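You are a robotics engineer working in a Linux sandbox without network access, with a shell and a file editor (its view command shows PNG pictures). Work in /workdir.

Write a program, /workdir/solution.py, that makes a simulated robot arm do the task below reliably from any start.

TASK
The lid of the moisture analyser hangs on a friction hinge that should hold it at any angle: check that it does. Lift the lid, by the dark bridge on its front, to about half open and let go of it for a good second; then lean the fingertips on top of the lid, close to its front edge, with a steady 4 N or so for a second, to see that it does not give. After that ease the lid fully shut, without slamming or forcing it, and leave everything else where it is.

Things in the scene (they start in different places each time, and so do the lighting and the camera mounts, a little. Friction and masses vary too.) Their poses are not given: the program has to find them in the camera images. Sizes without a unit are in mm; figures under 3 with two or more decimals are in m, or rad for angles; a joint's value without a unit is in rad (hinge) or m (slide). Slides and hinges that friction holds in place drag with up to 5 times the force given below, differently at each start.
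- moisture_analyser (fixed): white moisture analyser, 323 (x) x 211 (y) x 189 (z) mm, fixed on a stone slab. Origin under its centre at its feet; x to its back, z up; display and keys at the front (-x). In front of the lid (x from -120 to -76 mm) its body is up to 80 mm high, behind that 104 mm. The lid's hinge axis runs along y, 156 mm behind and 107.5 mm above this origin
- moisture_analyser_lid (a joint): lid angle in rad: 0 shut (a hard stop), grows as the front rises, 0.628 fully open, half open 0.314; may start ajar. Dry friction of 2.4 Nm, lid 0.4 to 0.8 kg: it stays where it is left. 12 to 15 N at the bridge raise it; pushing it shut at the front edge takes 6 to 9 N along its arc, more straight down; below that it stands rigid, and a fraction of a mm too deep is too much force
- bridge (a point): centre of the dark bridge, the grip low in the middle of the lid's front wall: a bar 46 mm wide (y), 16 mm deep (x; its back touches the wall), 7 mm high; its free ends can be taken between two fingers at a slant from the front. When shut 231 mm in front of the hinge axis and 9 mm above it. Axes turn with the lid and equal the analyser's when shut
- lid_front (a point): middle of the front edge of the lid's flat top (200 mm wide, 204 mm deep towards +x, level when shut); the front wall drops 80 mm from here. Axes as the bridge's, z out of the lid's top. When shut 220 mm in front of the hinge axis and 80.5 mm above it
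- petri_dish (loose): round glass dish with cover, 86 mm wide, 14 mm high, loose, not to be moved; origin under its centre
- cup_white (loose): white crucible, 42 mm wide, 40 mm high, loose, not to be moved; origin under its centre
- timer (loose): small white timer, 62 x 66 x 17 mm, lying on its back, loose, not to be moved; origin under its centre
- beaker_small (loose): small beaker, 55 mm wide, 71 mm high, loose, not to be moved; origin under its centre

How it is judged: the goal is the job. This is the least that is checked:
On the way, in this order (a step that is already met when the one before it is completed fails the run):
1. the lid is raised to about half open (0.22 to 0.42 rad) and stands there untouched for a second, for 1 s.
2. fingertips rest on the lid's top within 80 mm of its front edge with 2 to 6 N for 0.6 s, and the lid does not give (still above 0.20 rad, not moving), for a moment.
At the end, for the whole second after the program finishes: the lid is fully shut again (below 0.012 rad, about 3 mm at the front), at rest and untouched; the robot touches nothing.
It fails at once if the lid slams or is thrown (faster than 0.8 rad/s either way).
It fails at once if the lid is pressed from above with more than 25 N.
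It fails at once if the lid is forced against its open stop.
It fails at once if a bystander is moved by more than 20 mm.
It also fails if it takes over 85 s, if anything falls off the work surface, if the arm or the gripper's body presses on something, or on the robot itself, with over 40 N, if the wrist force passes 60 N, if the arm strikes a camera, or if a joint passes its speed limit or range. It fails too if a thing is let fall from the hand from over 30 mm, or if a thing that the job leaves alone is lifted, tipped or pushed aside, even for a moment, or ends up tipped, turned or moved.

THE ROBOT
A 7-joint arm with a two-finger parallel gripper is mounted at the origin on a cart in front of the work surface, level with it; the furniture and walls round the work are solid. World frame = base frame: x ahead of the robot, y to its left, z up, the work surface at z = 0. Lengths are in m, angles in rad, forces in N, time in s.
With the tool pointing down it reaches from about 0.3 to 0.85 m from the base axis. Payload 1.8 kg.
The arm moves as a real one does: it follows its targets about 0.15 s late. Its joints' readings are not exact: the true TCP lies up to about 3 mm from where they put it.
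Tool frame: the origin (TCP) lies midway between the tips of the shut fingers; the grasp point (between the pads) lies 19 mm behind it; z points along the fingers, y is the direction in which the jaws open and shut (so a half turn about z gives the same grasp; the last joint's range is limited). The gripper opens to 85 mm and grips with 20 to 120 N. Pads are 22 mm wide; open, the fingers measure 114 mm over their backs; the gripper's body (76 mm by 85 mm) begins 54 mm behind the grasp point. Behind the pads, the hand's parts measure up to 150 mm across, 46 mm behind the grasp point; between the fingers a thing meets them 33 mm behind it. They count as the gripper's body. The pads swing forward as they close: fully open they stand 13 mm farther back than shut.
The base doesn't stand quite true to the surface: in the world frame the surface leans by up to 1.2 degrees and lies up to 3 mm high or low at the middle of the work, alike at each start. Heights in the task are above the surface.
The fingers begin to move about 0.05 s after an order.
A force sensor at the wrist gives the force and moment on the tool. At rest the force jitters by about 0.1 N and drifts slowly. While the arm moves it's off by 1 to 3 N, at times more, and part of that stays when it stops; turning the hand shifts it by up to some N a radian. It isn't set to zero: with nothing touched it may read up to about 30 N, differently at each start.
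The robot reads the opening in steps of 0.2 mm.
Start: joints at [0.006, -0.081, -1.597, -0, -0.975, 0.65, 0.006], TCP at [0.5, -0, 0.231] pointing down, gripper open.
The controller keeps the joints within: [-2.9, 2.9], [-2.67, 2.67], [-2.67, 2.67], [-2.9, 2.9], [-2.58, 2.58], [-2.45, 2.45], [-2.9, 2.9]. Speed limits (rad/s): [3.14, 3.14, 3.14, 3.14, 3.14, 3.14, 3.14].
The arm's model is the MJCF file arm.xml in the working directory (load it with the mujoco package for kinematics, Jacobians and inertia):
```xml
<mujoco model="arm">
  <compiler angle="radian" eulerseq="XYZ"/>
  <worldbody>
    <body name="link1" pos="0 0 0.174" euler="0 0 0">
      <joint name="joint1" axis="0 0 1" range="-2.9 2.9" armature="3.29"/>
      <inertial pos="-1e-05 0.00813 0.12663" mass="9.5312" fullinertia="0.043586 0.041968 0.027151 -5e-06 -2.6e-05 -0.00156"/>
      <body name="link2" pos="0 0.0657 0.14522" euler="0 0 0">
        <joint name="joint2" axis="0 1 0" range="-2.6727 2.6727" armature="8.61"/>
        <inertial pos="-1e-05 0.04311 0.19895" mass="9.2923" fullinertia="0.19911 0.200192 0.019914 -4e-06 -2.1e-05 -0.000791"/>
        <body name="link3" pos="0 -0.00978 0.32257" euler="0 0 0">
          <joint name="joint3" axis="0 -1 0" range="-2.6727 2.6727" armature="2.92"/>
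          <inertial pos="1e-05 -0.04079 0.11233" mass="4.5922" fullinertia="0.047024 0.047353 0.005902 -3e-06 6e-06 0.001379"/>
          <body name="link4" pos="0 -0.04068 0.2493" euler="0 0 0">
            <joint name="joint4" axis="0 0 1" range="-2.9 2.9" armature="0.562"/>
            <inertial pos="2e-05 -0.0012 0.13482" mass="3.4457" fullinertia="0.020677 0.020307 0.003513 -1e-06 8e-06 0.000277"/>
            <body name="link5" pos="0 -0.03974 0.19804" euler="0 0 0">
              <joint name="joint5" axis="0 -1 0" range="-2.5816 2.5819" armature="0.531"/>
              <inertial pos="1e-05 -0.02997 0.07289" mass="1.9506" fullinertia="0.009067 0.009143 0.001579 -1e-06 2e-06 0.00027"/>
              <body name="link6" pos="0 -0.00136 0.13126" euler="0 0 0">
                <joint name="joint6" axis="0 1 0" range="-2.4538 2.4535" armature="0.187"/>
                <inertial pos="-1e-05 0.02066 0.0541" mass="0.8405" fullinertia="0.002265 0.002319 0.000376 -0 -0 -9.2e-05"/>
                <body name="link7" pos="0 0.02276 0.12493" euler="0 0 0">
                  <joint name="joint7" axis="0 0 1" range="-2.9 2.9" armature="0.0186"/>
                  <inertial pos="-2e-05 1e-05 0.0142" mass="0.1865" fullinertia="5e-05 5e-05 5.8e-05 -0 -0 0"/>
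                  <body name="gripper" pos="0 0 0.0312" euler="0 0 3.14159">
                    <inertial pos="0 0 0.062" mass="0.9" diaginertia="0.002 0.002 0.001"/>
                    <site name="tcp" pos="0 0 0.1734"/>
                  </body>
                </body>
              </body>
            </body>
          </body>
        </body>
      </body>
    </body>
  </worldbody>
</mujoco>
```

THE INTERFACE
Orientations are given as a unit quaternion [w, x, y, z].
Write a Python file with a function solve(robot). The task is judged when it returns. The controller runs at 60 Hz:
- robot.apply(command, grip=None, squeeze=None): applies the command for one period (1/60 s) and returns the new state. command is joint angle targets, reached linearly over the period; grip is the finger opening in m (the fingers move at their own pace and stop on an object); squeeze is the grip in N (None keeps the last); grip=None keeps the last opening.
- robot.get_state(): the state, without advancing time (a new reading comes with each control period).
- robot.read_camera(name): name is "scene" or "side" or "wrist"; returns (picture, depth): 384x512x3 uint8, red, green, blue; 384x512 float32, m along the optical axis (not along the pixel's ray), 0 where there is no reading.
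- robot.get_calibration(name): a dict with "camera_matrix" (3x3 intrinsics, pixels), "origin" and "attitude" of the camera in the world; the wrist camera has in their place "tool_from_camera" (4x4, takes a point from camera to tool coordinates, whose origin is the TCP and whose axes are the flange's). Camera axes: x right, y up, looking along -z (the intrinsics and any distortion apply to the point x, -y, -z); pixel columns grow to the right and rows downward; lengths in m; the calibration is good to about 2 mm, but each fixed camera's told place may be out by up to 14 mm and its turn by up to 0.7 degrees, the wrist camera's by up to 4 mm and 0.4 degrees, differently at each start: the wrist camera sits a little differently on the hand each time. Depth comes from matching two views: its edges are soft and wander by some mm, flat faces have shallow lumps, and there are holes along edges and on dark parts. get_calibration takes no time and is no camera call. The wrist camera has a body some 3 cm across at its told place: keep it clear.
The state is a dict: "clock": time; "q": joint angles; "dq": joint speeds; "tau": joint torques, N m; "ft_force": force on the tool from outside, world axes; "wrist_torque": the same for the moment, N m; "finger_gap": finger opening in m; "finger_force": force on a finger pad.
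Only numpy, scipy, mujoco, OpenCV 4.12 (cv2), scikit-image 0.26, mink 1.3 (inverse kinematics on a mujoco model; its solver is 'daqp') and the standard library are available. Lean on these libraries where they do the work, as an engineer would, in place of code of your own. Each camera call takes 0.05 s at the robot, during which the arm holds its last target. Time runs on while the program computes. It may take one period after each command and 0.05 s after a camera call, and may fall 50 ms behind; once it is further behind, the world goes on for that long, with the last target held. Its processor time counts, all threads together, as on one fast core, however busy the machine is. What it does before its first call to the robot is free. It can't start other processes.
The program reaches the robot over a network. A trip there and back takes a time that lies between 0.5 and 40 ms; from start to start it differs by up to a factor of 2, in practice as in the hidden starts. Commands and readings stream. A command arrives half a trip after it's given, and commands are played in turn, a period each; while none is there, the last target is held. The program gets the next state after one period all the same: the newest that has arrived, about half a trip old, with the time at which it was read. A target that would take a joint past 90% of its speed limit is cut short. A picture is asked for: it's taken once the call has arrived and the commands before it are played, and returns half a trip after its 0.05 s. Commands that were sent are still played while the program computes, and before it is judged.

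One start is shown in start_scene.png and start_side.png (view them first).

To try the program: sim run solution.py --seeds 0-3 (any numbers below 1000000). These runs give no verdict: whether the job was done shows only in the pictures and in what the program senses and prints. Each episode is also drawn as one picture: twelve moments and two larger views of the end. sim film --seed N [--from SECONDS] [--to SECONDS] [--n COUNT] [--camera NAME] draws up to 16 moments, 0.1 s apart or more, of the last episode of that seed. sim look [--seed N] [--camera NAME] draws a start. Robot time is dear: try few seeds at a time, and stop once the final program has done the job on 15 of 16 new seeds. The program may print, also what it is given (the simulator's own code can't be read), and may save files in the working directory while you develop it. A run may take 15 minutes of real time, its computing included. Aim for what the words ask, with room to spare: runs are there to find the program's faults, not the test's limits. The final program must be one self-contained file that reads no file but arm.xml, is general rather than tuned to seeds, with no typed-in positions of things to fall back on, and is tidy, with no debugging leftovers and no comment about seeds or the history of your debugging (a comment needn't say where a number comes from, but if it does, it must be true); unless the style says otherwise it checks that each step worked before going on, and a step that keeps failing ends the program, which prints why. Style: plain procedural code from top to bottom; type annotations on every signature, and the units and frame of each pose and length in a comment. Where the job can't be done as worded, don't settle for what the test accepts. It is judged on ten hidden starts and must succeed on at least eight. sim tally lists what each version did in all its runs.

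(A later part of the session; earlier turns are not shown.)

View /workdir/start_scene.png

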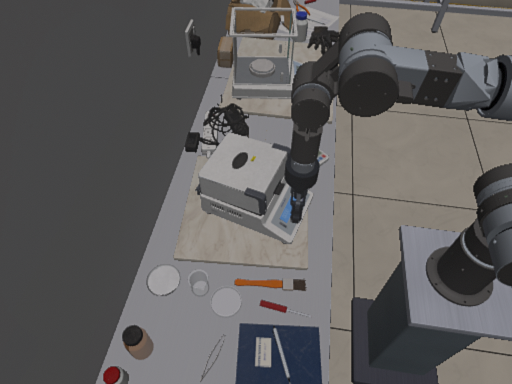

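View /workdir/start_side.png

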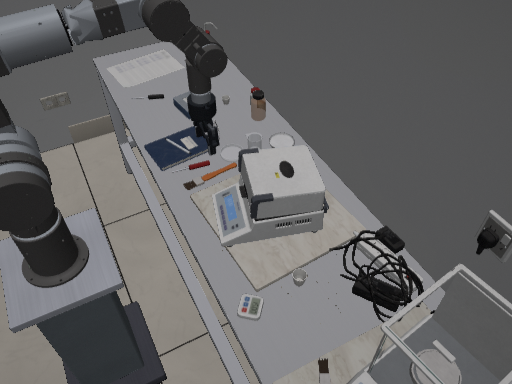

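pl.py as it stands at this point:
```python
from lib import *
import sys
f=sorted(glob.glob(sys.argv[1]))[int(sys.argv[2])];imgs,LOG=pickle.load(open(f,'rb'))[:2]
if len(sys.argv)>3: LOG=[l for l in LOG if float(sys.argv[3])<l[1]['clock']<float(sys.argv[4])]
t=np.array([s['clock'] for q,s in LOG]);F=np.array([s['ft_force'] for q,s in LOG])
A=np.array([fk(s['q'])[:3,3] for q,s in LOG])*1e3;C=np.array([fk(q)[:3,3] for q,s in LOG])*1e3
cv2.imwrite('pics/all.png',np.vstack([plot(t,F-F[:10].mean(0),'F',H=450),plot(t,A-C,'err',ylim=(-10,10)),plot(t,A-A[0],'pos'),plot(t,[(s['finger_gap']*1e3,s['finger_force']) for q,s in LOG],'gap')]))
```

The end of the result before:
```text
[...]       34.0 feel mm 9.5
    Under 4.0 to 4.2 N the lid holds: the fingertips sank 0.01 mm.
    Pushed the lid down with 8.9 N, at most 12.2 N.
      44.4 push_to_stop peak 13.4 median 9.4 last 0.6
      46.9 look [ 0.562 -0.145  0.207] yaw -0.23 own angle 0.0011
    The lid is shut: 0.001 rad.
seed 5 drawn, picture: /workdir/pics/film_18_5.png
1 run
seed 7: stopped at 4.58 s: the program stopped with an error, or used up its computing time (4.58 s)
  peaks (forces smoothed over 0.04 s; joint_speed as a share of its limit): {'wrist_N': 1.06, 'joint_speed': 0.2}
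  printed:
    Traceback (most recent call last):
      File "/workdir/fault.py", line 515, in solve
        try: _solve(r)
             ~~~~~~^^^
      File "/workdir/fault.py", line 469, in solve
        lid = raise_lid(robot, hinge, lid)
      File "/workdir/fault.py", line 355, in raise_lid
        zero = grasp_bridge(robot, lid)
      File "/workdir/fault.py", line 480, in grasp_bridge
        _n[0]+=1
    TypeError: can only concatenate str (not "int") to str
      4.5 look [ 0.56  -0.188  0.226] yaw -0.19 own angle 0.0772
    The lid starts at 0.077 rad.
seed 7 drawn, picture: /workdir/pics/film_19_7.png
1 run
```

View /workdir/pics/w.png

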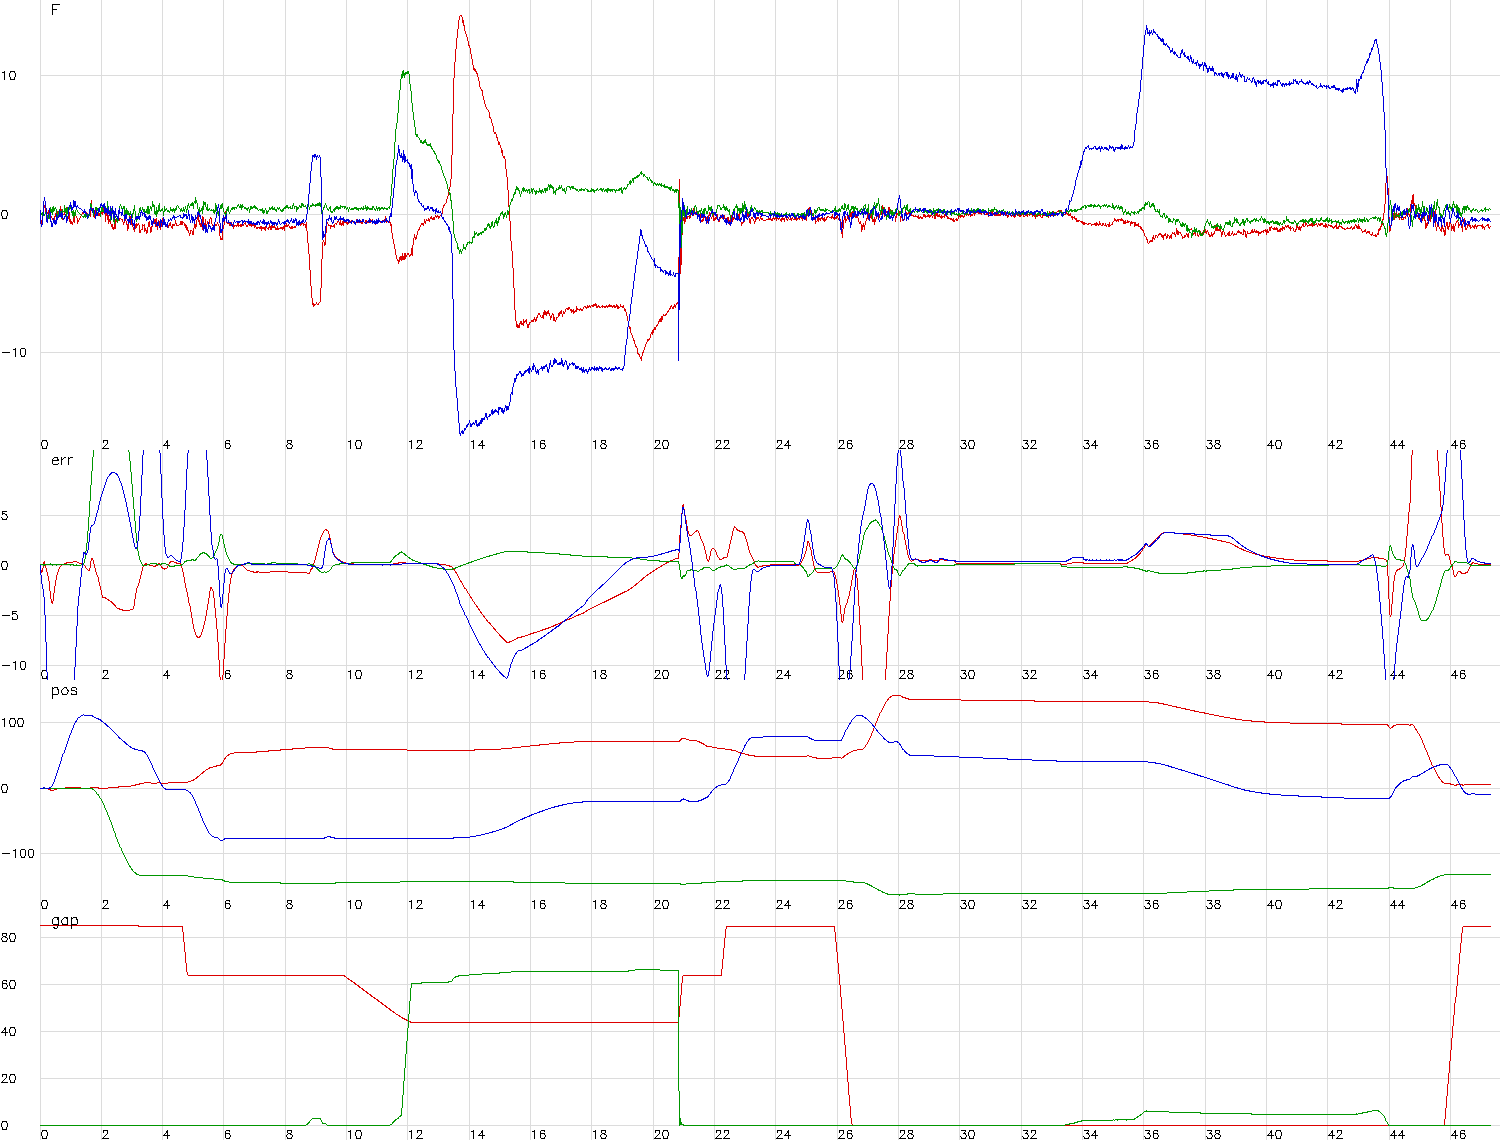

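```bash
cd /workdir; sed -i 's/_n\[/_cnt[/g; s/;_n=\[0,0\]/;_cnt=[0,0]/' fault.py; sim run fault.py --seeds 7; python pl.py 'data/d_*' -1; cat solution.py
```

View /workdir/pics/all.png

```text
seed 7: ran (73.51 s, 0.28 s of it while the program computed)
  peaks (forces smoothed over 0.04 s; joint_speed as a share of its limit): {'wrist_N': 21.42, 'joint_speed': 0.29}
  printed:
      4.5 look [ 0.56  -0.188  0.226] yaw -0.19 own angle 0.0772
    The lid starts at 0.077 rad.
      9.8 feel mm 12.7
      13.3 relax peak 0.6 median 0.4 last 0.6
      13.9 relax peak 2.1 median 0.8 last 0.8
    No grasp: the fingers did not close on the bridge.
      16.6 look [ 0.56  -0.188  0.226] yaw -0.19 own angle 0.0774
    The lid stands at 0.078 rad, not half open.
      22.1 feel mm 12.5
      25.6 relax peak 6.8 median 0.4 last 6.0
      26.2 relax peak 6.0 median 5.4 last 5.1
      33.9 relax peak 12.9 median 10.3 last 7.4
      33.9 swing_lid peak 21.9 median 12.7 last 7.4
      36.8 look [ 0.589 -0.193  0.272] yaw -0.19 own angle 0.307
      38.8 look [ 0.589 -0.194  0.272] yaw -0.19 own angle 0.3077
    Left alone, the lid stays up: 0.312 rad, then 0.312 rad.
      47.5 feel mm 10.1
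    Under 3.9 to 4.1 N the lid holds: the fingertips sank 0.01 mm.
      55.2 push_to_stop peak 13.2 median 9.9 last 0.2
      57.6 look [ 0.553 -0.187  0.211] yaw -0.19 own angle 0.0091
    The lid is still ajar: 0.009 rad.
      65.8 feel mm 9.3
    Pushed the lid down with 10.0 N, at most 20.0 N.
      69.3 push_to_stop peak 21.0 median 10.5 last 0.5
      71.8 look [ 0.552 -0.187  0.208] yaw -0.19 own angle -0.0046
    The lid is shut: -0.005 rad.
seed 7 drawn, picture: /workdir/pics/film_20_7.png
1 run
"""Check the friction hinge of a moisture analyser's lid: lift it, let go, lean on it, shut it.

Units are m, rad, N and s. A pose is a 4x4 matrix taking local points to the frame named.
Frames:
  world  the robot's base frame.
  lid    origin in the middle of the front edge of the lid's top; x to the back, z out of the top.
  hinge  origin in the middle of the hinge axis; the axes of the lid when it is shut.
  tool   origin at the TCP; z along the fingers, y along the jaws' travel, x towards the camera.
"""
from typing import Any

import cv2
import mink
import mujoco
import numpy as np
from scipy import ndimage
from scipy.spatial.transform import Rotation, Slerp

DT = 1 / 60                                      # s, control period
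X, Y, Z = np.eye(3)

# The analyser.
HINGE_IN_LID = np.array([0.220, 0.0, -0.0805])   # m, lid frame
HINGE_HEIGHT = 0.1075                            # m above the slab
LID_SIZE = 0.204                                 # m, side of the lid's nearly square top
BRIDGE_TOP = np.array([-0.011, 0.0, -0.068])     # m, lid frame, middle of the bridge's top face
BRIDGE_WIDTH = 0.046                             # m
HALF_OPEN = 0.314                                # rad
SHUT = 0.009                                     # rad, most that a shut lid may measure

# The hand. A slant is the angle by which the fingers dip below the x axis of a frame.
PAD_HALF_WIDTH = 0.011                           # m, along tool x
VIEW_POINT = np.array([-0.065, 0.0, 0.005])      # m, lid frame, TCP while looking at the lid
VIEW_SLANT = np.radians(55)
GRASP_POINT = np.array([-0.003, 0.0, -0.069])    # m, lid frame, pads' upper corner at the wall
GRASP_SLANT = np.radians(50)
WIDE_GAP = 0.085                                 # m
STRADDLE_GAP = 0.064                             # m, opening that clears the bridge's ends
SQUEEZE = 60.0                                   # N
PRESS_POINT = np.array([0.020, 0.0, 0.0])        # m, lid frame, where the fingertips lean
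PRESS_SLANT = np.radians(80)                     # in the hinge frame
HOVER = 0.03                                     # m over the lid's top
HAND_GIVE = 0.02                                 # rad by which the lifted lid trails the hand
LEAN_FORCE = 4.0                                 # N
LIFT_LIMIT = 48.0                                # N
PUSH_LIMIT = 20.0                                # N
TRIES = 3

MODEL = mujoco.MjModel.from_xml_path("arm.xml")
MEASURED = mink.Configuration(MODEL)
COMMANDED = mink.Configuration(MODEL)
TOOL_TASK = mink.FrameTask("tcp", "site", position_cost=1.0, orientation_cost=0.3, lm_damping=1e-3)
POSTURE_TASK = mink.PostureTask(MODEL, cost=1e-3)
LIMITS = [mink.ConfigurationLimit(MODEL, min_distance_from_limits=0.05),
          mink.VelocityLimit(MODEL, {f"joint{i}": 1.5 for i in range(1, 8)})]


class StepFailed(Exception):
    """A step of the job did not work; the message says why."""


# ---------------------------------------------------------------- geometry

def make_pose(position: np.ndarray, axes: np.ndarray = np.eye(3)) -> np.ndarray:
    """Pose from a position (m) and a rotation matrix, in the frame they are given in."""
    pose = np.eye(4)
    pose[:3, :3], pose[:3, 3] = axes, position
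    return pose


def pitch(angle: float) -> np.ndarray:
    """Pose that turns by an angle (rad) about its own y axis."""
    return make_pose(np.zeros(3), Rotation.from_rotvec(angle * Y).as_matrix())


def to_local(frame: np.ndarray, points: np.ndarray) -> np.ndarray:
    """World points (m) in a frame whose world pose is given."""
    return (points - frame[:3, 3]) @ frame[:3, :3]


def lid_pose(hinge: np.ndarray, angle: float) -> np.ndarray:
    """World pose of the lid at an angle (rad), from the hinge's world pose."""
    return hinge @ pitch(angle) @ make_pose(-HINGE_IN_LID)


def lid_angle(hinge: np.ndarray, lid: np.ndarray) -> float:
    """Angle (rad) at which the lid's front edge stands; both poses are in the world frame."""
    now, shut = to_local(hinge, lid[:3, 3]), -HINGE_IN_LID   # m, hinge frame
    return float(np.arctan2(now[2], -now[0]) - np.arctan2(shut[2], -shut[0]))


def slanted(point: np.ndarray, slant: float) -> np.ndarray:
    """Tool pose with the TCP at a point (m) and at a slant (rad), in the point's frame."""
    return make_pose(point) @ pitch(slant - np.pi / 2) @ np.diag([1.0, -1.0, -1.0, 1.0])


def press_pose(hinge: np.ndarray, angle: float, height: float) -> np.ndarray:
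    """World tool pose with the shut fingertips' lowest edge a height (m) over the lid's top."""
    point = lid_pose(np.eye(4), angle) @ np.append(PRESS_POINT + height * Z, 1.0)  # m, hinge frame
    return hinge @ slanted(point[:3], PRESS_SLANT) @ make_pose(PAD_HALF_WIDTH * X)


# ---------------------------------------------------------------- moving and feeling

def measured_pose(robot: Any) -> np.ndarray:
    """World pose of the tool according to the joints' readings."""
    MEASURED.update(robot.get_state()["q"])
    return MEASURED.get_transform_frame_to_world("tcp", "site").as_matrix()


def commanded_pose() -> np.ndarray:
    """World pose of the tool at the latest joint targets."""
    return COMMANDED.get_transform_frame_to_world("tcp", "site").as_matrix()


def step(robot: Any, pose: np.ndarray, gap: float | None = None) -> np.ndarray:
    """Command a world tool pose and a finger gap (m) for a period; return the raw force (N, world)."""
    TOOL_TASK.set_target(mink.SE3.from_matrix(pose))
    speed = mink.solve_ik(COMMANDED, [TOOL_TASK, POSTURE_TASK], DT, "daqp", limits=LIMITS)
    COMMANDED.integrate_inplace(speed, DT)
    return np.array(robot.apply(COMMANDED.q, gap, SQUEEZE)["ft_force"])


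def rest(robot: Any, duration: float, gap: float | None = None) -> np.ndarray:
    """Hold still for a duration (s); return the mean raw force (N, world) of its last 0.2 s."""
    forces = [robot.apply(COMMANDED.q, gap, SQUEEZE)["ft_force"] for _ in range(round(duration / DT))]
    return np.mean(forces[-round(0.2 / DT):], axis=0)


def ease(duration: float) -> np.ndarray:
    """Shares of a path, one a period, that start and stop smoothly within a duration (s)."""
    return (1 - np.cos(np.linspace(0, np.pi, round(duration / DT) + 1)[1:])) / 2


def move(robot: Any, goal: np.ndarray, gap: float | None = None) -> None:
    """Take the tool through free space in a straight line to a world pose, with a finger gap (m)."""
    start = commanded_pose()
    ends = Rotation.from_matrix([start[:3, :3], goal[:3, :3]])
    travel = goal[:3, 3] - start[:3, 3]          # m, world
    duration = 0.4 + max(np.linalg.norm(travel) / 0.13, (ends[0].inv() * ends[1]).magnitude() / 0.5)
    shares = ease(duration)
    zero = np.array(robot.get_state()["ft_force"])
    for share, axes in zip(shares, Slerp([0, 1], ends)(shares).as_matrix()):
        force = step(robot, make_pose(start[:3, 3] + share * travel, axes), gap) - zero
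        if np.linalg.norm(force) > 12 and force @ travel < 0:
            raise StepFailed("the hand met something where the way should be free")
    if np.linalg.norm(commanded_pose() - goal) > 0.005:
        raise StepFailed("the arm cannot reach the lid")


def back_off(robot: Any, shift: np.ndarray) -> None:
    """Draw the hand away from what it touches by a short shift (m, world)."""
    start = commanded_pose()
    for share in ease(0.4 + np.linalg.norm(shift) / 0.05):
        step(robot, make_pose(share * shift) @ start)


def feel(robot: Any, velocity: np.ndarray, reach: float, force: float, zero: np.ndarray) -> bool:
    """Creep at a velocity (m/s, world), up to a reach (m), until the hand presses with a force (N).

    zero is the force reading (N, world) with nothing touched. Friction in the joints keeps up
    whatever force has been built, so it is approached slowly and from below only.
    """
    start = commanded_pose()
    speed = np.linalg.norm(velocity)
    direction = velocity / speed
    depth, pushes = 0.0, [0.0]
    while depth < reach:
        depth += (speed if pushes[-1] < 1.0 else speed / 5) * DT
        pushes.append((zero - step(robot, make_pose(depth * direction) @ start)) @ direction)
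        if min(pushes[-2:]) > force:
            step(robot, make_pose((depth - 0.0003) * direction) @ start)    # the target runs ahead
            return True
    return False


def yielding(force: np.ndarray) -> np.ndarray:
    """Shift (m) in one period that gives way to a force (N), in the force's frame."""
    beyond_noise = force - np.clip(force, -1.0, 1.0)
    return np.clip(3e-4 * beyond_noise, -0.006, 0.006) * DT


def relax(robot: Any, gaps: np.ndarray, zero: np.ndarray) -> None:
    """Give way to any force beyond the zero (N, world) while commanding one finger gap (m) a period."""
    pose = commanded_pose()
    for gap in gaps:
        pose = make_pose(yielding(step(robot, pose, gap) - zero)) @ pose


# ---------------------------------------------------------------- seeing

def point_cloud(robot: Any, camera: str) -> np.ndarray:
    """The points (m, world) in a camera's depth picture."""
    depth = robot.read_camera(camera)[1]
    calibration = robot.get_calibration(camera)
    if camera == "wrist":
        pose = measured_pose(robot) @ calibration["tool_from_camera"]
    else:
        attitude = Rotation.from_quat(calibration["attitude"], scalar_first=True)
        pose = make_pose(calibration["origin"], attitude.as_matrix())
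    (fx, _, cx), (_, fy, cy), _ = calibration["camera_matrix"]
    rows, columns = np.nonzero(depth)
    rays = np.column_stack([(columns - cx) / fx, (cy - rows) / fy, -np.ones(len(rows))])
    return (rays * depth[rows, columns, None]) @ pose[:3, :3].T + pose[:3, 3]


def in_box(points: np.ndarray, low: tuple, high: tuple) -> np.ndarray:
    """Mask of the points between two corners (m, all in one frame)."""
    return np.all((points > low) & (points < high), axis=1)


def fit_plane(points: np.ndarray, normal: np.ndarray, name: str) -> tuple[np.ndarray, np.ndarray]:
    """A point (m) on the main plane among points and its normal, from a rough normal; all world."""
    if len(points) < 200:
        raise StepFailed(f"the {name} is not in view")
    centre = np.median(points, axis=0)
    for tolerance in (0.012, 0.006, 0.003, 0.002, 0.002):    # m
        inliers = points[np.abs((points - centre) @ normal) < tolerance]
        if len(inliers) < 0.3 * len(points):
            raise StepFailed(f"the {name} does not look flat")
        centre = inliers.mean(axis=0)
        thinnest = np.linalg.eigh(np.cov(inliers.T))[1][:, 0]
        normal = thinnest * np.sign(thinnest @ normal)
    return centre, normal


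def find_lid(robot: Any) -> np.ndarray:
    """Rough world pose of the lid from the fixed cameras: a high square with a low deck before it."""
    low, high = (0.2, -0.7, 0.03), (1.1, 0.7, 0.30)          # m, world, the space within reach
    cell = 0.008                                             # m
    points = np.vstack([point_cloud(robot, camera) for camera in ("side", "scene")])
    points = points[in_box(points, low, high)]
    tall = points[points[:, 2] > 0.17]
    cells = tuple(((tall[:, :2] - low[:2]) / cell).astype(int).T)
    grid = np.zeros(np.ceil(np.subtract(high, low)[:2] / cell).astype(int) + 1, bool)
    grid[cells] = True
    labels, count = ndimage.label(ndimage.binary_opening(ndimage.binary_closing(grid), np.ones((5, 5))))

    best_score, best = 100, None
    for label in range(1, count + 1):
        patch = tall[labels[cells] == label]
        centre, sides, degrees = cv2.minAreaRect(patch[:, :2].astype(np.float32))
        if np.abs(np.array(sides) - LID_SIZE).max() > 0.07:
            continue
        for quarter in range(4):
            axes = Rotation.from_euler("z", degrees + 90 * quarter, degrees=True).as_matrix()
            lid = make_pose([*centre, np.median(patch[:, 2])], axes) @ make_pose(-LID_SIZE / 2 * X)
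            deck = in_box(to_local(lid, points), (-0.09, -0.08, -0.18), (-0.03, 0.08, -0.08))
            if deck.sum() > best_score:
                best_score, best = deck.sum(), lid
    if best is None:
        raise StepFailed("the fixed cameras do not show the analyser")
    return best


def fit_lid(points: np.ndarray, lid: np.ndarray) -> np.ndarray:
    """World pose of the lid from its top, front wall and bridge among world points, given a rough one."""
    for margin in (0.03, 0.012, 0.006):                      # m
        local = to_local(lid, points)
        on_top = in_box(local, (0.02, -0.07, -margin), (0.11, 0.07, margin))
        on_wall = in_box(local, (-margin, -0.065, -0.05), (margin, 0.065, -0.015))
        top, up = fit_plane(points[on_top], lid[:3, 2], "lid's top")
        wall, back = fit_plane(points[on_wall], lid[:3, 0], "lid's front wall")
        left = np.cross(up, back) / np.linalg.norm(np.cross(up, back))
        edge = np.linalg.solve([up, back, left], [up @ top, back @ wall, left @ lid[:3, 3]])
        lid = make_pose(edge, np.column_stack([np.cross(left, up), left, up]))

    local = to_local(lid, points)
    across = local[in_box(local - BRIDGE_TOP, (-0.006, -0.06, -0.003), (0.003, 0.06, 0.003)), 1]
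    ends = np.percentile(across, [2, 98]) if len(across) > 50 else np.zeros(2)    # m, lid y
    if abs(np.ptp(ends) - BRIDGE_WIDTH) > 0.01:
        raise StepFailed("the bridge is not to be seen on the lid's front")
    return lid @ make_pose(ends.mean() * Y)


def fit_hinge(points: np.ndarray, lid: np.ndarray) -> np.ndarray:
    """World pose of the hinge, from the lid's world pose and its height over the slab (points: m, world)."""
    on_axis = lid @ make_pose(HINGE_IN_LID)
    left = lid[:3, 1]
    foot = make_pose(on_axis[:3, 3] - HINGE_HEIGHT * Z, np.column_stack([np.cross(left, Z), left, Z]))
    on_slab = in_box(to_local(foot, points), (-0.32, -0.17, -0.012), (0.0, 0.17, 0.012))
    slab, up = fit_plane(points[on_slab], Z, "slab")
    rise = (lid[:3, 3] - slab) @ up - HINGE_HEIGHT           # m, front edge above the axis
    radius = np.linalg.norm(HINGE_IN_LID)                    # m
    return on_axis @ pitch(np.arcsin(-HINGE_IN_LID[2] / radius) - np.arcsin(rise / radius))


def look(robot: Any, lid: np.ndarray) -> tuple[np.ndarray, np.ndarray]:
    """World poses of the lid and the hinge as the wrist camera sees them, from a rough lid pose."""
    move(robot, lid @ slanted(VIEW_POINT, VIEW_SLANT), WIDE_GAP)
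    for tries_left in reversed(range(TRIES)):
        rest(robot, 0.5)
        points = point_cloud(robot, "wrist")
        try:
            seen = fit_lid(points, lid)
            return seen, fit_hinge(points, seen)
        except StepFailed:
            if not tries_left:
                raise
            move(robot, commanded_pose() @ make_pose(-0.02 * Z))


# ---------------------------------------------------------------- the job

def holds_bridge(robot: Any) -> bool:
    """Whether the closing fingers have stopped at the bridge's width."""
    return abs(robot.get_state()["finger_gap"] - BRIDGE_WIDTH) < 0.005


def grasp_bridge(robot: Any, lid: np.ndarray) -> np.ndarray:
    """Take the bridge's ends, given the lid's world pose; return the force zero (N, world)."""
    back = lid[:3, 0]
    grasp = lid @ slanted(GRASP_POINT, GRASP_SLANT) @ make_pose(-PAD_HALF_WIDTH * X)
    move(robot, make_pose(-0.025 * back) @ grasp, STRADDLE_GAP)
    move(robot, make_pose(-0.004 * back) @ grasp)
    if not feel(robot, 0.004 * back, 0.024, 2.0, rest(robot, 0.5)):
        raise StepFailed("the fingertips did not find the lid's front wall")
    back_off(robot, -0.004 * back)               # the pads swing forward as they close
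    zero = rest(robot, 0.5)
    relax(robot, np.linspace(STRADDLE_GAP, BRIDGE_WIDTH - 0.006, round(2.5 / DT)), zero)
    relax(robot, np.zeros(round(0.6 / DT)), zero)
    if not holds_bridge(robot):
        raise StepFailed("the fingers did not close on the bridge")
    return zero


def swing_lid(robot: Any, hinge: np.ndarray, start: float, goal: float, zero: np.ndarray) -> float:
    """Turn the held lid between two angles (rad) about the hinge (world pose); return the one reached."""
    hand = np.linalg.inv(lid_pose(hinge, start)) @ commanded_pose()    # tool pose, lid frame
    for angle in start + (goal - start) * ease(1.0 + abs(goal - start) / 0.07):
        lid = lid_pose(hinge, angle)
        force = (step(robot, lid @ hand) - zero) @ lid[:3, :3]         # N, lid frame
        if not holds_bridge(robot):
            print("The bridge slipped from the fingers.")
            return angle
        if np.linalg.norm(force) > LIFT_LIMIT:
            print("The lid takes too much force to lift.")
            break
        hand = make_pose(yielding(force) * (X + Y)) @ hand             # give way across the arc only
    relax(robot, np.zeros(round(3.0 / DT)), zero)                      # so the hand won't spring off
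    return angle


def let_go(robot: Any) -> None:
    """Open the fingers and draw them back along their length."""
    rest(robot, 0.4, STRADDLE_GAP)
    back_off(robot, -0.03 * commanded_pose()[:3, 2])


def raise_lid(robot: Any, hinge: np.ndarray, lid: np.ndarray) -> np.ndarray:
    """Lift the lid to half open and let go; return its pose. All poses are in the world frame."""
    for _ in range(TRIES):
        angle = lid_angle(hinge, lid)
        try:
            zero = grasp_bridge(robot, lid)
            angle = swing_lid(robot, hinge, angle, HALF_OPEN + HAND_GIVE, zero)
        except StepFailed as error:
            print(f"No grasp: {error}.")
        let_go(robot)
        lid, _ = look(robot, lid_pose(hinge, angle))
        if abs(lid_angle(hinge, lid) - HALF_OPEN) < 0.06:
            return lid
        print(f"The lid stands at {lid_angle(hinge, lid):.3f} rad, not half open.")
    raise StepFailed("the lid could not be left standing half open")


def check_it_stays(robot: Any, hinge: np.ndarray, lid: np.ndarray) -> float:
    """Watch the untouched lid and return its angle (rad); the poses are in the world frame."""
    before = lid_angle(hinge, lid)
    rest(robot, 1.0)
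    after = lid_angle(hinge, look(robot, lid)[0])
    if abs(after - before) > 0.01:
        raise StepFailed(f"the hinge does not hold: the lid sank from {before:.3f} to {after:.3f} rad")
    print(f"Left alone, the lid stays up: {before:.3f} rad, then {after:.3f} rad.")
    return after


def go_over_lid(robot: Any, hinge: np.ndarray, angle: float) -> None:
    """Take the shut fingers from before the lid, at an angle (rad) on the hinge (world pose), over it."""
    move(robot, lid_pose(hinge, angle) @ slanted(VIEW_POINT + 0.04 * Z, VIEW_SLANT), 0.0)
    move(robot, press_pose(hinge, angle, HOVER))


def touch_top(robot: Any, hinge: np.ndarray, angle: float) -> np.ndarray:
    """Lean on the lid, at an angle (rad) on the hinge (world pose); return the force zero (N, world)."""
    move(robot, press_pose(hinge, angle, 0.006))
    zero = rest(robot, 0.6)
    if not feel(robot, -0.002 * lid_pose(hinge, angle)[:3, 2], 0.016, LEAN_FORCE - 0.6, zero):
        raise StepFailed("the lid's top is not where it was seen, or gives way under the fingertips")
    return zero


def check_it_bears(robot: Any, hinge: np.ndarray, angle: float) -> np.ndarray:
    """See that the lid, at an angle (rad) on the hinge (world pose), bears a steady lean.

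    The fingertips stay on it. Returns the force zero (N, world).
    """
    up = lid_pose(hinge, angle)[:3, 2]
    for _ in range(TRIES):
        zero = touch_top(robot, hinge, angle)
        before = measured_pose(robot)[:3, 3]                 # m, world
        forces = np.array([(rest(robot, 0.2) - zero) @ up for _ in range(7)])
        sunk = (before - measured_pose(robot)[:3, 3]) @ up   # m
        if sunk > 0.001:
            raise StepFailed(f"the hinge does not hold: the lid gave way by {sunk * 1000:.1f} mm")
        report = f"{forces.min():.1f} to {forces.max():.1f} N"
        if np.abs(forces - LEAN_FORCE).max() < 1.0:
            print(f"Under {report} the lid holds: the fingertips sank {sunk * 1000:.2f} mm.")
            return zero
        print(f"The lean was not steady: {report}.")
        back_off(robot, 0.012 * up)
    raise StepFailed("the force on the lid would not settle")


def push_to_stop(robot: Any, hinge: np.ndarray, start: float, zero: np.ndarray) -> float:
    """Push the touched lid along its arc about the hinge (world pose) until the force rises at the stop.

    Starts at an angle (rad), ends hovering over the lid and returns the angle reached.
    """
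    axes = lid_pose(hinge, start)[:3, :3]
    offset = (commanded_pose() - press_pose(hinge, start, 0.0))[:3, 3] @ axes    # m, lid frame
    window = round(2.5 / DT)
    angle, pushes = start, []                                # rad; N, into the lid's top
    while angle > -0.05:
        speed = np.clip(min(angle - 0.02, 0.01 + 2 * (start - angle)), 0.01, 0.08)    # rad/s
        angle -= speed * DT
        axes = lid_pose(hinge, angle)[:3, :3]
        force = (step(robot, make_pose(axes @ offset) @ press_pose(hinge, angle, 0.0)) - zero) @ axes
        offset += yielding(force) * (X + Y)                  # don't scrub along the top
        pushes.append(force[2])
        drag = np.median(pushes[-window:])
        at_stop = angle < 0.02 and len(pushes) > window and np.mean(pushes[-4:]) > drag + 2.5
        if at_stop or pushes[-1] > PUSH_LIMIT:
            break
    back_off(robot, HOVER * axes[:, 2])
    print(f"Pushed the lid down with {drag:.1f} N, at most {max(pushes):.1f} N.")
    return max(angle, 0.0)


def shut_lid(robot: Any, hinge: np.ndarray, angle: float, zero: np.ndarray) -> None:
    """Ease the touched lid shut from an angle (rad) about the hinge (world pose); see that it is shut."""
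    for tries_left in reversed(range(TRIES)):
        lid = lid_pose(hinge, push_to_stop(robot, hinge, angle, zero))
        move(robot, lid @ slanted(VIEW_POINT + 0.04 * Z, VIEW_SLANT))
        lid, hinge = look(robot, lid)
        angle = lid_angle(hinge, lid)
        if angle < SHUT:
            print(f"The lid is shut: {angle:.3f} rad.")
            return
        print(f"The lid is still ajar: {angle:.3f} rad.")
        if tries_left:
            go_over_lid(robot, hinge, angle)
            zero = touch_top(robot, hinge, angle)
    raise StepFailed("the lid does not shut under a gentle push")


def solve(robot: Any) -> None:
    """Find the lid, lift it, watch it, lean on it and shut it."""
    joints = robot.get_state()["q"]
    COMMANDED.update(joints)
    POSTURE_TASK.set_target(joints)
    try:
        move(robot, make_pose(0.11 * Z) @ commanded_pose())  # well above the lid, not to be taken for it
        lid = find_lid(robot)
        move(robot, lid @ slanted(VIEW_POINT + 0.06 * Z, VIEW_SLANT))
        lid, hinge = look(robot, lid)
        print(f"The lid starts at {lid_angle(hinge, lid):.3f} rad.")

        lid = raise_lid(robot, hinge, lid)
        angle = check_it_stays(robot, hinge, lid)
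        go_over_lid(robot, hinge, angle)
        zero = check_it_bears(robot, hinge, angle)
        shut_lid(robot, hinge, angle, zero)
    except StepFailed as error:
        print(f"Stopped: {error}.")
        let_go(robot)
    rest(robot, 0.3)
```

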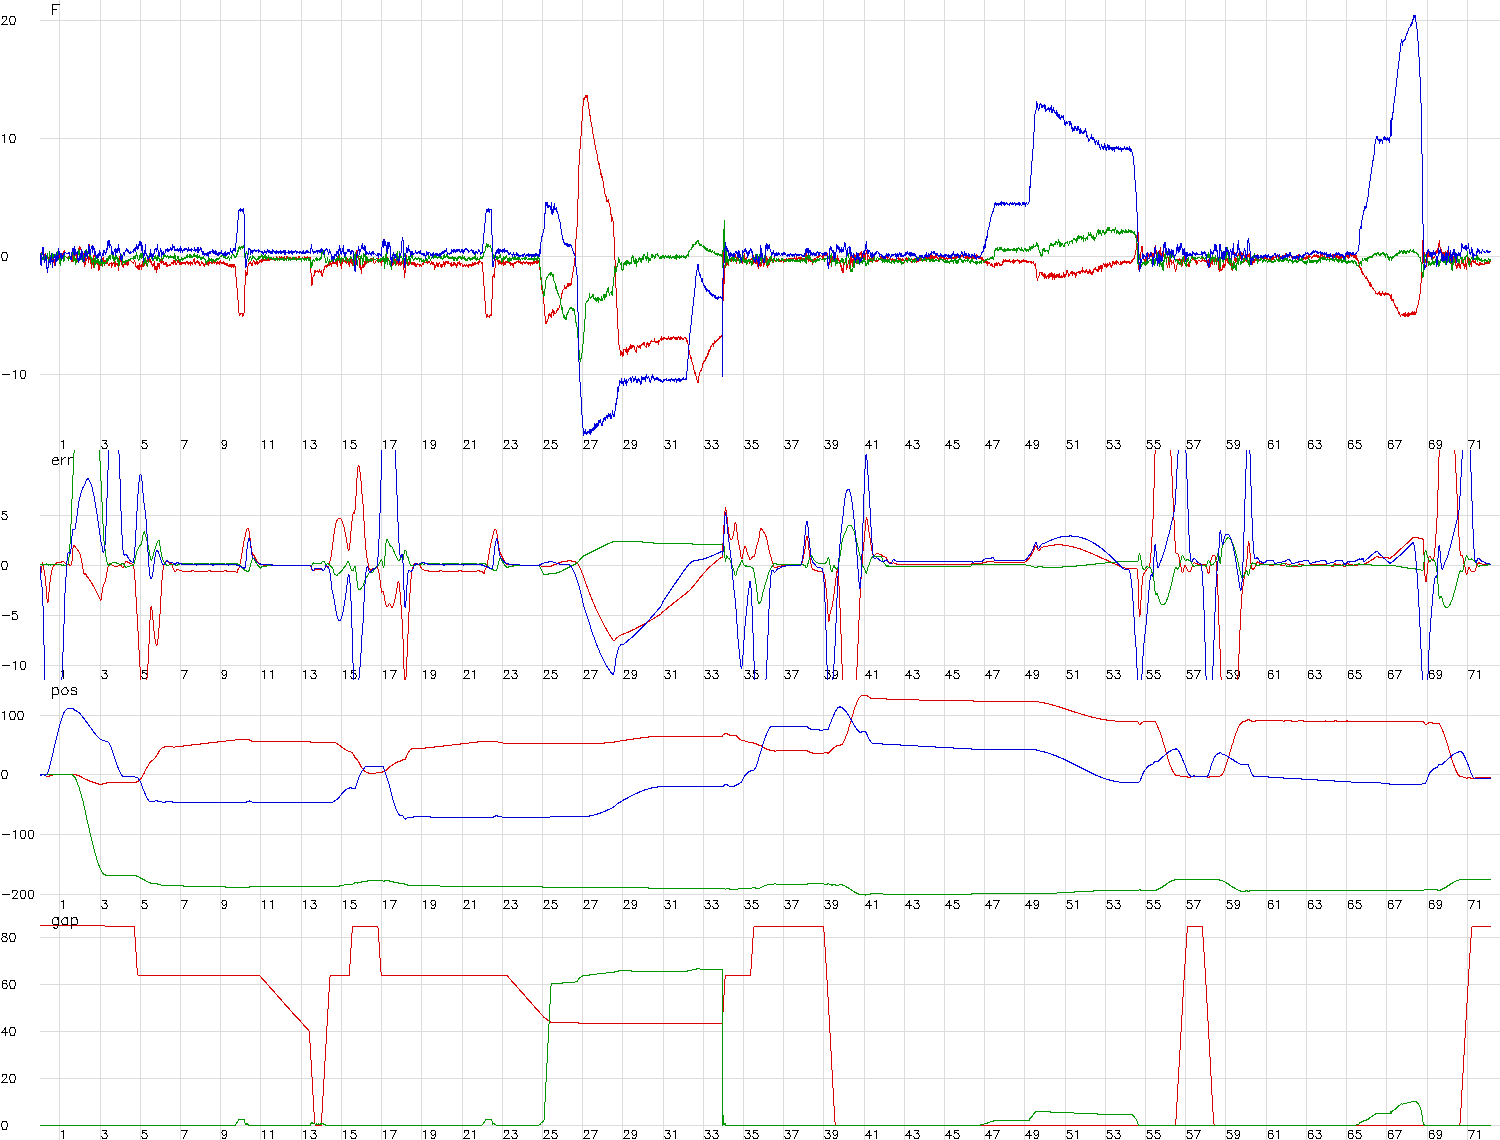

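```bash
cd /workdir; python - <<'E'
s=open('solution.py').read()
def rep(a,b):
    global s
    assert s.count(a)==1,a; s=s.replace(a,b)
rep('''def push_to_stop(robot: Any, hinge: np.ndarray, start: float, zero: np.ndarray) -> float:''','''def push_to_stop(robot: Any, hinge: np.ndarray, start: float, limit: float,
                 zero: np.ndarray) -> tuple[float, float]:''')
rep('''    Starts at an angle (rad), ends hovering over the lid and returns the angle reached.
''','''    Starts at an angle (rad), gives up at a force limit (N) and ends hovering over the lid.
    Returns the angle reached (rad) and the force (N) with which the lid dragged.
''')
rep("pushes[-1] > PUSH_LIMIT","pushes[-1] > limit")
rep("return max(angle, 0.0)","return max(angle, 0.0), drag")
rep('''    for tries_left in reversed(range(TRIES)):
        lid = lid_pose(hinge, push_to_stop(robot, hinge, angle, zero))
''','''    limit = PUSH_LIMIT
    for tries_left in reversed(range(TRIES)):
        angle, drag = push_to_stop(robot, hinge, angle, limit, zero)
        limit = min(limit, drag + 4.0)           # a further push is too short to feel the drag anew
        lid = lid_pose(hinge, angle)
''')
rep("low: tuple, high: tuple","low: tuple[float, ...], high: tuple[float, ...]")
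rep("VIEW_SLANT = np.radians(55)","VIEW_SLANT = np.radians(55)                      # rad, lid frame")
rep("GRASP_SLANT = np.radians(50)","GRASP_SLANT = np.radians(50)                     # rad, lid frame")
rep("# in the hinge frame","# rad, hinge frame")
rep("tall = points[points[:, 2] > 0.17]","tall = points[points[:, 2] > 0.17]                       # m, world, high enough to be the lid's top")
rep("best_score, best = 100, None","best_score, best = 100, None                             # points on the deck; lid pose, world")
rep('''    foot = make_pose(on_axis''','''    # World pose of a level frame on the slab under the hinge.
    foot = make_pose(on_axis''')
open('solution.py','w').write(s)
E
cat solution.py > fault.py; cat >> fault.py <<'E'
_cnt=[0];_p=push_to_stop
def push_to_stop(robot,hinge,start,limit,zero):
    _cnt[0]+=1
    if _cnt[0]>1: return _p(robot,hinge,start,limit,zero)
    off=(commanded_pose()-press_pose(hinge,start,0))[:3,3]
    for a in start+(0.02-start)*ease(5): step(robot,make_pose(off)@press_pose(hinge,a,0))
    rest(robot,.3);back_off(robot,HOVER*Z);return 0.02,9.0
E
sim run fault.py --seeds 7 && sim run solution.py --seeds 100-107
```

```text
seed 7: ran (60.97 s, 0.2 s of it while the program computed)
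  peaks (forces smoothed over 0.04 s; joint_speed as a share of its limit): {'wrist_N': 21.42, 'joint_speed': 0.29}
  printed:
    The lid starts at 0.077 rad.
    Left alone, the lid stays up: 0.312 rad, then 0.312 rad.
    Under 3.8 to 3.9 N the lid holds: the fingertips sank 0.01 mm.
    The lid is still ajar: 0.017 rad.
    Pushed the lid down with 9.6 N, at most 13.1 N.
    The lid is shut: -0.004 rad.
seed 7 drawn, picture: /workdir/pics/film_21_7.png
1 run
seed 100: ran (48.49 s, 0.27 s of it while the program computed)
  peaks (forces smoothed over 0.04 s; joint_speed as a share of its limit): {'wrist_N': 24.99, 'joint_speed': 0.27}
  printed:
    The lid starts at 0.093 rad.
    Left alone, the lid stays up: 0.305 rad, then 0.305 rad.
    Under 3.8 to 3.9 N the lid holds: the fingertips sank 0.01 mm.
    Pushed the lid down with 8.8 N, at most 12.0 N.
    The lid is shut: 0.004 rad.
seed 101: ran (51.83 s, 0.26 s of it while the program computed)
  peaks (forces smoothed over 0.04 s; joint_speed as a share of its limit): {'wrist_N': 22.64, 'joint_speed': 0.28}
  printed:
    The lid starts at 0.020 rad.
    Left alone, the lid stays up: 0.310 rad, then 0.311 rad.
    Under 4.0 to 4.2 N the lid holds: the fingertips sank 0.01 mm.
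    Pushed the lid down with 7.7 N, at most 10.7 N.
    The lid is shut: -0.006 rad.
seed 102: ran (48.88 s, 0.25 s of it while the program computed)
  peaks (forces smoothed over 0.04 s; joint_speed as a share of its limit): {'wrist_N': 24.2, 'joint_speed': 0.28}
  printed:
    The lid starts at 0.011 rad.
    Left alone, the lid stays up: 0.302 rad, then 0.302 rad.
    Under 3.8 to 3.8 N the lid holds: the fingertips sank 0.01 mm.
    Pushed the lid down with 9.2 N, at most 12.4 N.
    The lid is shut: 0.000 rad.
seed 103: ran (49.32 s, 0.22 s of it while the program computed)
  peaks (forces smoothed over 0.04 s; joint_speed as a share of its limit): {'wrist_N': 19.9, 'joint_speed': 0.28}
  printed:
    The lid starts at 0.081 rad.
    Left alone, the lid stays up: 0.313 rad, then 0.313 rad.
    Under 3.8 to 3.9 N the lid holds: the fingertips sank 0.01 mm.
    Pushed the lid down with 9.2 N, at most 12.5 N.
    The lid is shut: 0.001 rad.
seed 104: ran (50.64 s, 0.23 s of it while the program computed)
  peaks (forces smoothed over 0.04 s; joint_speed as a share of its limit): {'wrist_N': 27.62, 'joint_speed': 0.28}
  printed:
    The lid starts at 0.032 rad.
    Left alone, the lid stays up: 0.306 rad, then 0.305 rad.
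    Under 3.9 to 4.1 N the lid holds: the fingertips sank 0.01 mm.
    Pushed the lid down with 8.1 N, at most 11.1 N.
    The lid is shut: -0.001 rad.
seed 105: ran (50.23 s, 0.22 s of it while the program computed)
  peaks (forces smoothed over 0.04 s; joint_speed as a share of its limit): {'wrist_N': 18.63, 'joint_speed': 0.28}
  printed:
    The lid starts at 0.037 rad.
    Left alone, the lid stays up: 0.315 rad, then 0.315 rad.
    Under 3.8 to 4.0 N the lid holds: the fingertips sank 0.01 mm.
    Pushed the lid down with 9.4 N, at most 12.3 N.
    The lid is shut: 0.002 rad.
seed 106: ran (49.55 s, 0.24 s of it while the program computed)
  peaks (forces smoothed over 0.04 s; joint_speed as a share of its limit): {'wrist_N': 22.47, 'joint_speed': 0.28}
  printed:
    The lid starts at 0.093 rad.
    Left alone, the lid stays up: 0.316 rad, then 0.316 rad.
    Under 3.8 to 4.0 N the lid holds: the fingertips sank 0.01 mm.
    Pushed the lid down with 9.9 N, at most 12.6 N.
    The lid is shut: 0.005 rad.
seed 107: ran (49.19 s, 0.27 s of it while the program computed)
  peaks (forces smoothed over 0.04 s; joint_speed as a share of its limit): {'wrist_N': 20.62, 'joint_speed': 0.28}
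  printed:
    The lid starts at 0.013 rad.
    Left alone, the lid stays up: 0.308 rad, then 0.309 rad.
    Under 3.9 to 4.0 N the lid holds: the fingertips sank 0.01 mm.
    Pushed the lid down with 9.4 N, at most 12.7 N.
    The lid is shut: 0.003 rad.
seed 100 drawn, picture: /workdir/pics/film_29_100.png
seed 101 drawn, picture: /workdir/pics/film_29_101.png
seed 102 drawn, picture: /workdir/pics/film_29_102.png
seed 103 drawn, picture: /workdir/pics/film_29_103.png
seed 104 drawn, picture: /workdir/pics/film_29_104.png
seed 105 drawn, picture: /workdir/pics/film_29_105.png
seed 106 drawn, picture: /workdir/pics/film_29_106.png
seed 107 drawn, picture: /workdir/pics/film_29_107.png
8 run
```

```bash
cd /workdir; sim run solution.py --seeds 108-115 | grep -v drawn; python - <<'E'
import cv2,glob,numpy as np
ims=[cv2.imread(glob.glob(f'pics/film_*_{s}.png')[0])[675:,:600] for s in range(100,116)]
ims=[cv2.resize(i,(440,330),interpolation=cv2.INTER_AREA) for i in ims]
cv2.imwrite('pics/all.png',np.vstack([np.hstack(ims[i:i+4]) for i in range(0,16,4)]))
E
sim film --seed 104 --from 8 --to 48 --n 16 --camera side; sim tally
```

View /workdir/pics/all.png

```text
seed 108: ran (48.34 s, 0.18 s of it while the program computed)
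  peaks (forces smoothed over 0.04 s; joint_speed as a share of its limit): {'wrist_N': 24.47, 'joint_speed': 0.28}
  printed:
    The lid starts at 0.050 rad.
    Left alone, the lid stays up: 0.310 rad, then 0.310 rad.
    Under 4.0 to 4.1 N the lid holds: the fingertips sank 0.01 mm.
    Pushed the lid down with 7.7 N, at most 11.0 N.
    The lid is shut: 0.000 rad.
seed 109: ran (50.27 s, 0.23 s of it while the program computed)
  peaks (forces smoothed over 0.04 s; joint_speed as a share of its limit): {'wrist_N': 22.32, 'joint_speed': 0.28}
  printed:
    The lid starts at 0.080 rad.
    Left alone, the lid stays up: 0.309 rad, then 0.309 rad.
    Under 3.9 to 4.1 N the lid holds: the fingertips sank 0.01 mm.
    Pushed the lid down with 8.9 N, at most 11.8 N.
    The lid is shut: -0.000 rad.
seed 110: ran (51.0 s, 0.18 s of it while the program computed)
  peaks (forces smoothed over 0.04 s; joint_speed as a share of its limit): {'wrist_N': 21.49, 'joint_speed': 0.28}
  printed:
    The lid starts at 0.068 rad.
    Left alone, the lid stays up: 0.315 rad, then 0.315 rad.
    Under 3.9 to 4.0 N the lid holds: the fingertips sank 0.01 mm.
    Pushed the lid down with 8.4 N, at most 11.5 N.
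    The lid is shut: -0.003 rad.
seed 111: ran (49.9 s, 0.16 s of it while the program computed)
  peaks (forces smoothed over 0.04 s; joint_speed as a share of its limit): {'wrist_N': 21.49, 'joint_speed': 0.29}
  printed:
    The lid starts at 0.086 rad.
    Left alone, the lid stays up: 0.314 rad, then 0.314 rad.
    Under 3.9 to 4.0 N the lid holds: the fingertips sank 0.01 mm.
    Pushed the lid down with 8.8 N, at most 11.7 N.
    The lid is shut: -0.002 rad.
seed 112: ran (50.36 s, 0.24 s of it while the program computed)
  peaks (forces smoothed over 0.04 s; joint_speed as a share of its limit): {'wrist_N': 21.75, 'joint_speed': 0.29}
  printed:
    The lid starts at 0.051 rad.
    Left alone, the lid stays up: 0.309 rad, then 0.309 rad.
    Under 3.8 to 3.9 N the lid holds: the fingertips sank 0.01 mm.
    Pushed the lid down with 8.9 N, at most 11.9 N.
    The lid is shut: -0.000 rad.
seed 113: ran (49.83 s, 0.2 s of it while the program computed)
  peaks (forces smoothed over 0.04 s; joint_speed as a share of its limit): {'wrist_N': 22.29, 'joint_speed': 0.28}
  printed:
    The lid starts at 0.045 rad.
    Left alone, the lid stays up: 0.306 rad, then 0.308 rad.
    Under 3.8 to 3.8 N the lid holds: the fingertips sank 0.01 mm.
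    Pushed the lid down with 8.3 N, at most 11.6 N.
    The lid is shut: 0.004 rad.
seed 114: ran (49.14 s, 0.19 s of it while the program computed)
  peaks (forces smoothed over 0.04 s; joint_speed as a share of its limit): {'wrist_N': 25.68, 'joint_speed': 0.27}
  printed:
    The lid starts at 0.053 rad.
    Left alone, the lid stays up: 0.308 rad, then 0.308 rad.
    Under 3.6 to 3.7 N the lid holds: the fingertips sank 0.01 mm.
    Pushed the lid down with 9.1 N, at most 12.0 N.
    The lid is shut: -0.001 rad.
seed 115: ran (49.38 s, 0.26 s of it while the program computed)
  peaks (forces smoothed over 0.04 s; joint_speed as a share of its limit): {'wrist_N': 25.79, 'joint_speed': 0.28}
  printed:
    The lid starts at -0.002 rad.
    Left alone, the lid stays up: 0.310 rad, then 0.310 rad.
    Under 3.8 to 3.9 N the lid holds: the fingertips sank 0.01 mm.
    Pushed the lid down with 10.2 N, at most 13.1 N.
    The lid is shut: -0.002 rad.
8 run
picture: /workdir/pics/part_0_104.png
version 1, cap.py: 4 runs, on seeds 0-3; peak wrist force 1 N, highest fall 0 mm, largest shift of a thing to be left alone 0 mm
version 2, e1.py: 4 runs, on seeds 0-3; peak wrist force 1 N, highest fall 0 mm, largest shift of a thing to be left alone 0 mm
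version 3, e2.py: 1 runs, on seeds 0; peak wrist force 25 N, highest fall 0 mm, largest shift of a thing to be left alone 0 mm
version 4, dev.py: 4 runs, on seeds 0-3; peak wrist force 25 N, highest fall 0 mm, largest shift of a thing to be left alone 0 mm
version 5, dev.py: 4 runs, on seeds 2,4-6; peak wrist force 22 N, highest fall 0 mm, largest shift of a thing to be left alone 0 mm
version 6, dev.py: 1 runs, on seeds 5; peak wrist force 21 N, highest fall 0 mm, largest shift of a thing to be left alone 0 mm
version 7, fault.py: 1 runs, on seeds 7; peak wrist force 1 N, highest fall 0 mm, largest shift of a thing to be left alone 0 mm
version 8, fault.py: 1 runs, on seeds 7; peak wrist force 21 N, highest fall 0 mm, largest shift of a thing to be left alone 0 mm
version 9, fault.py: 1 runs, on seeds 7; peak wrist force 21 N, highest fall 0 mm, largest shift of a thing to be left alone 0 mm
version 10, solution.py as it stands: 16 runs, on seeds 100-115; peak wrist force 28 N, highest fall 0 mm, largest shift of a thing to be left alone 0 mm
```

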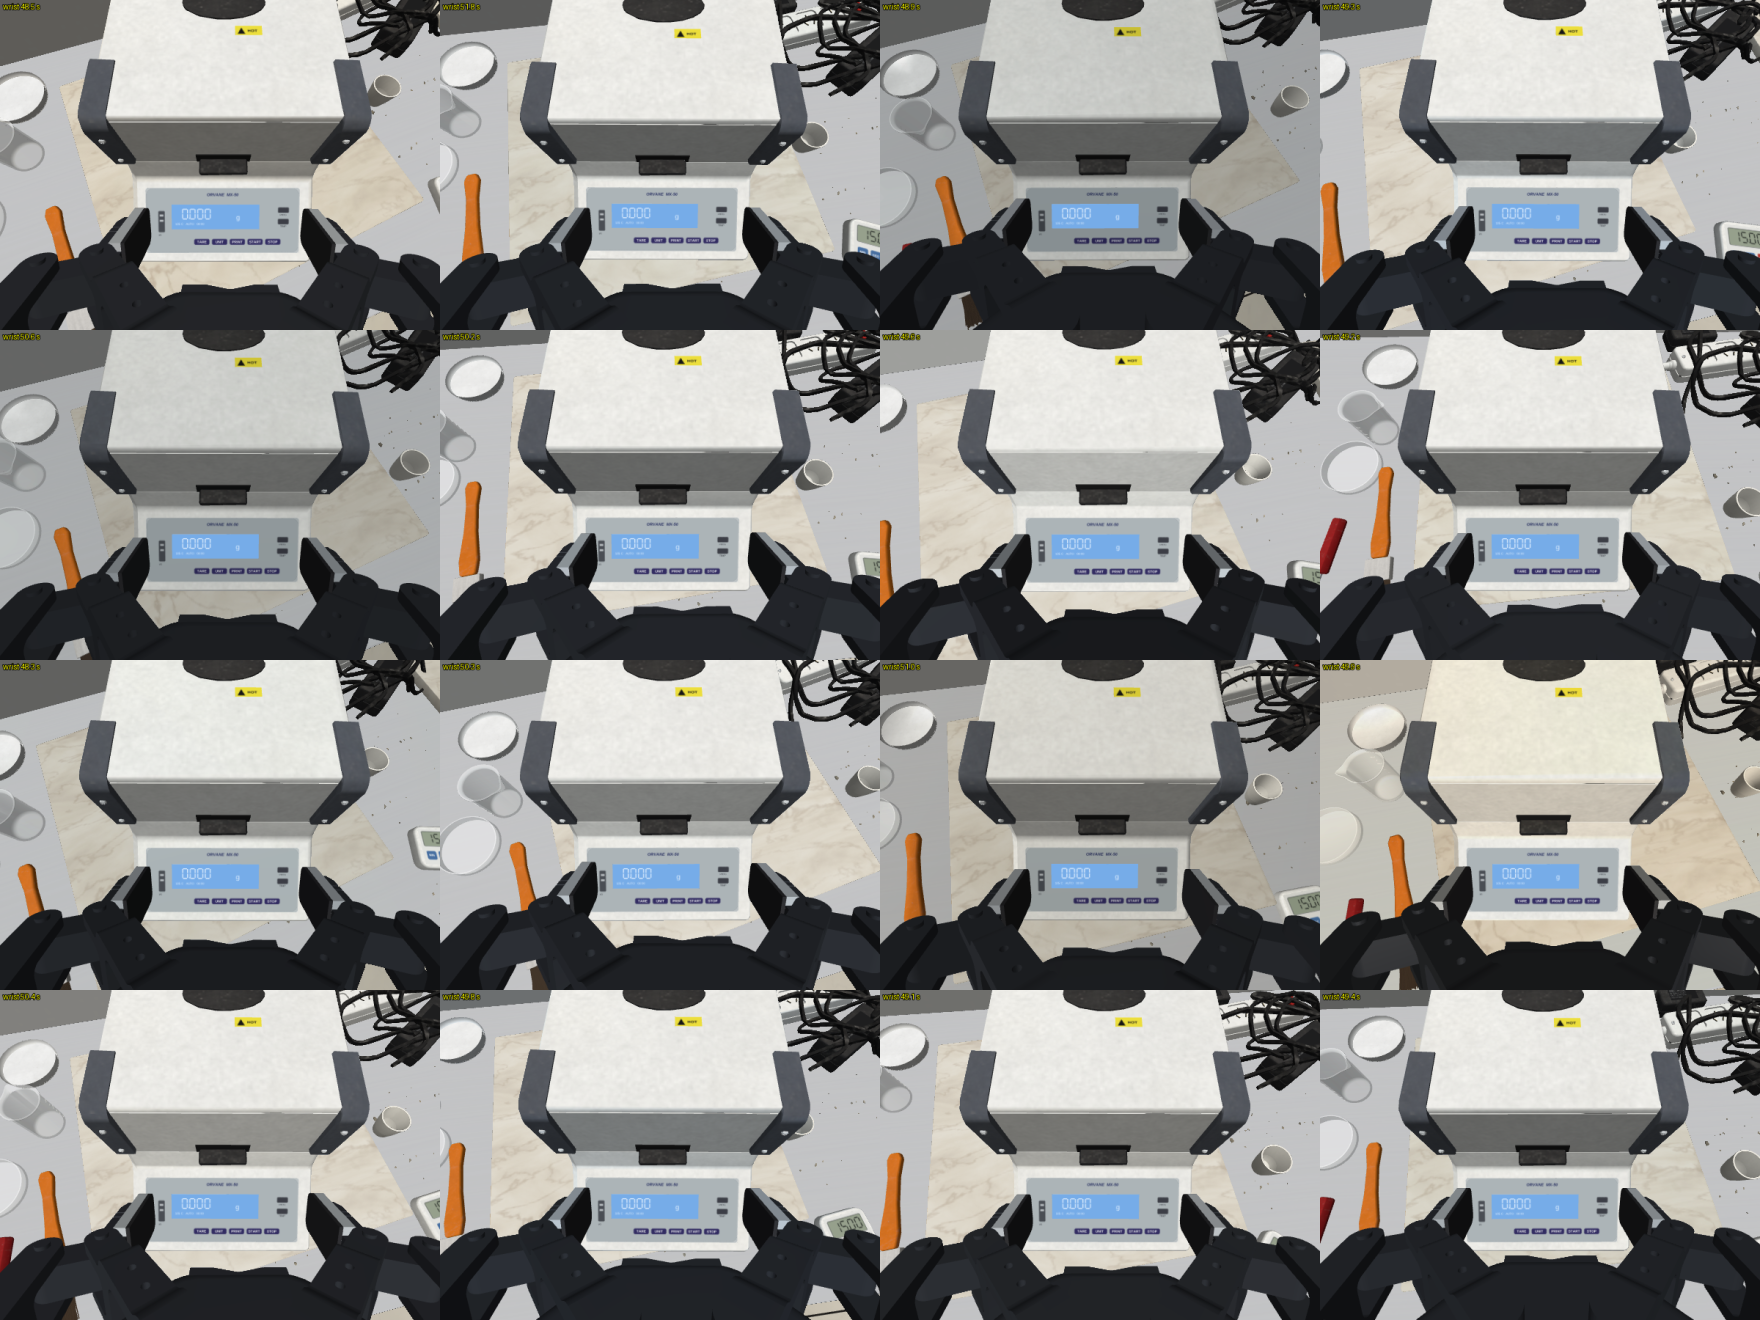

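```bash
cd /workdir; mkdir -p scratch; mv base.py cap.py dev.py e1.py e2.py fault.py h.py ik.py lib.py part1.py pj.py pk.py pl.py v.py wrap.txt data scratch/; rm -rf __pycache__; ls; sim tally | tail -1
```

```text
arm.xml
pics
scratch
solution.py
start_scene.png
start_side.png
version 10, solution.py as it stands: 16 runs, on seeds 100-115; peak wrist force 28 N, highest fall 0 mm, largest shift of a thing to be left alone 0 mm
```

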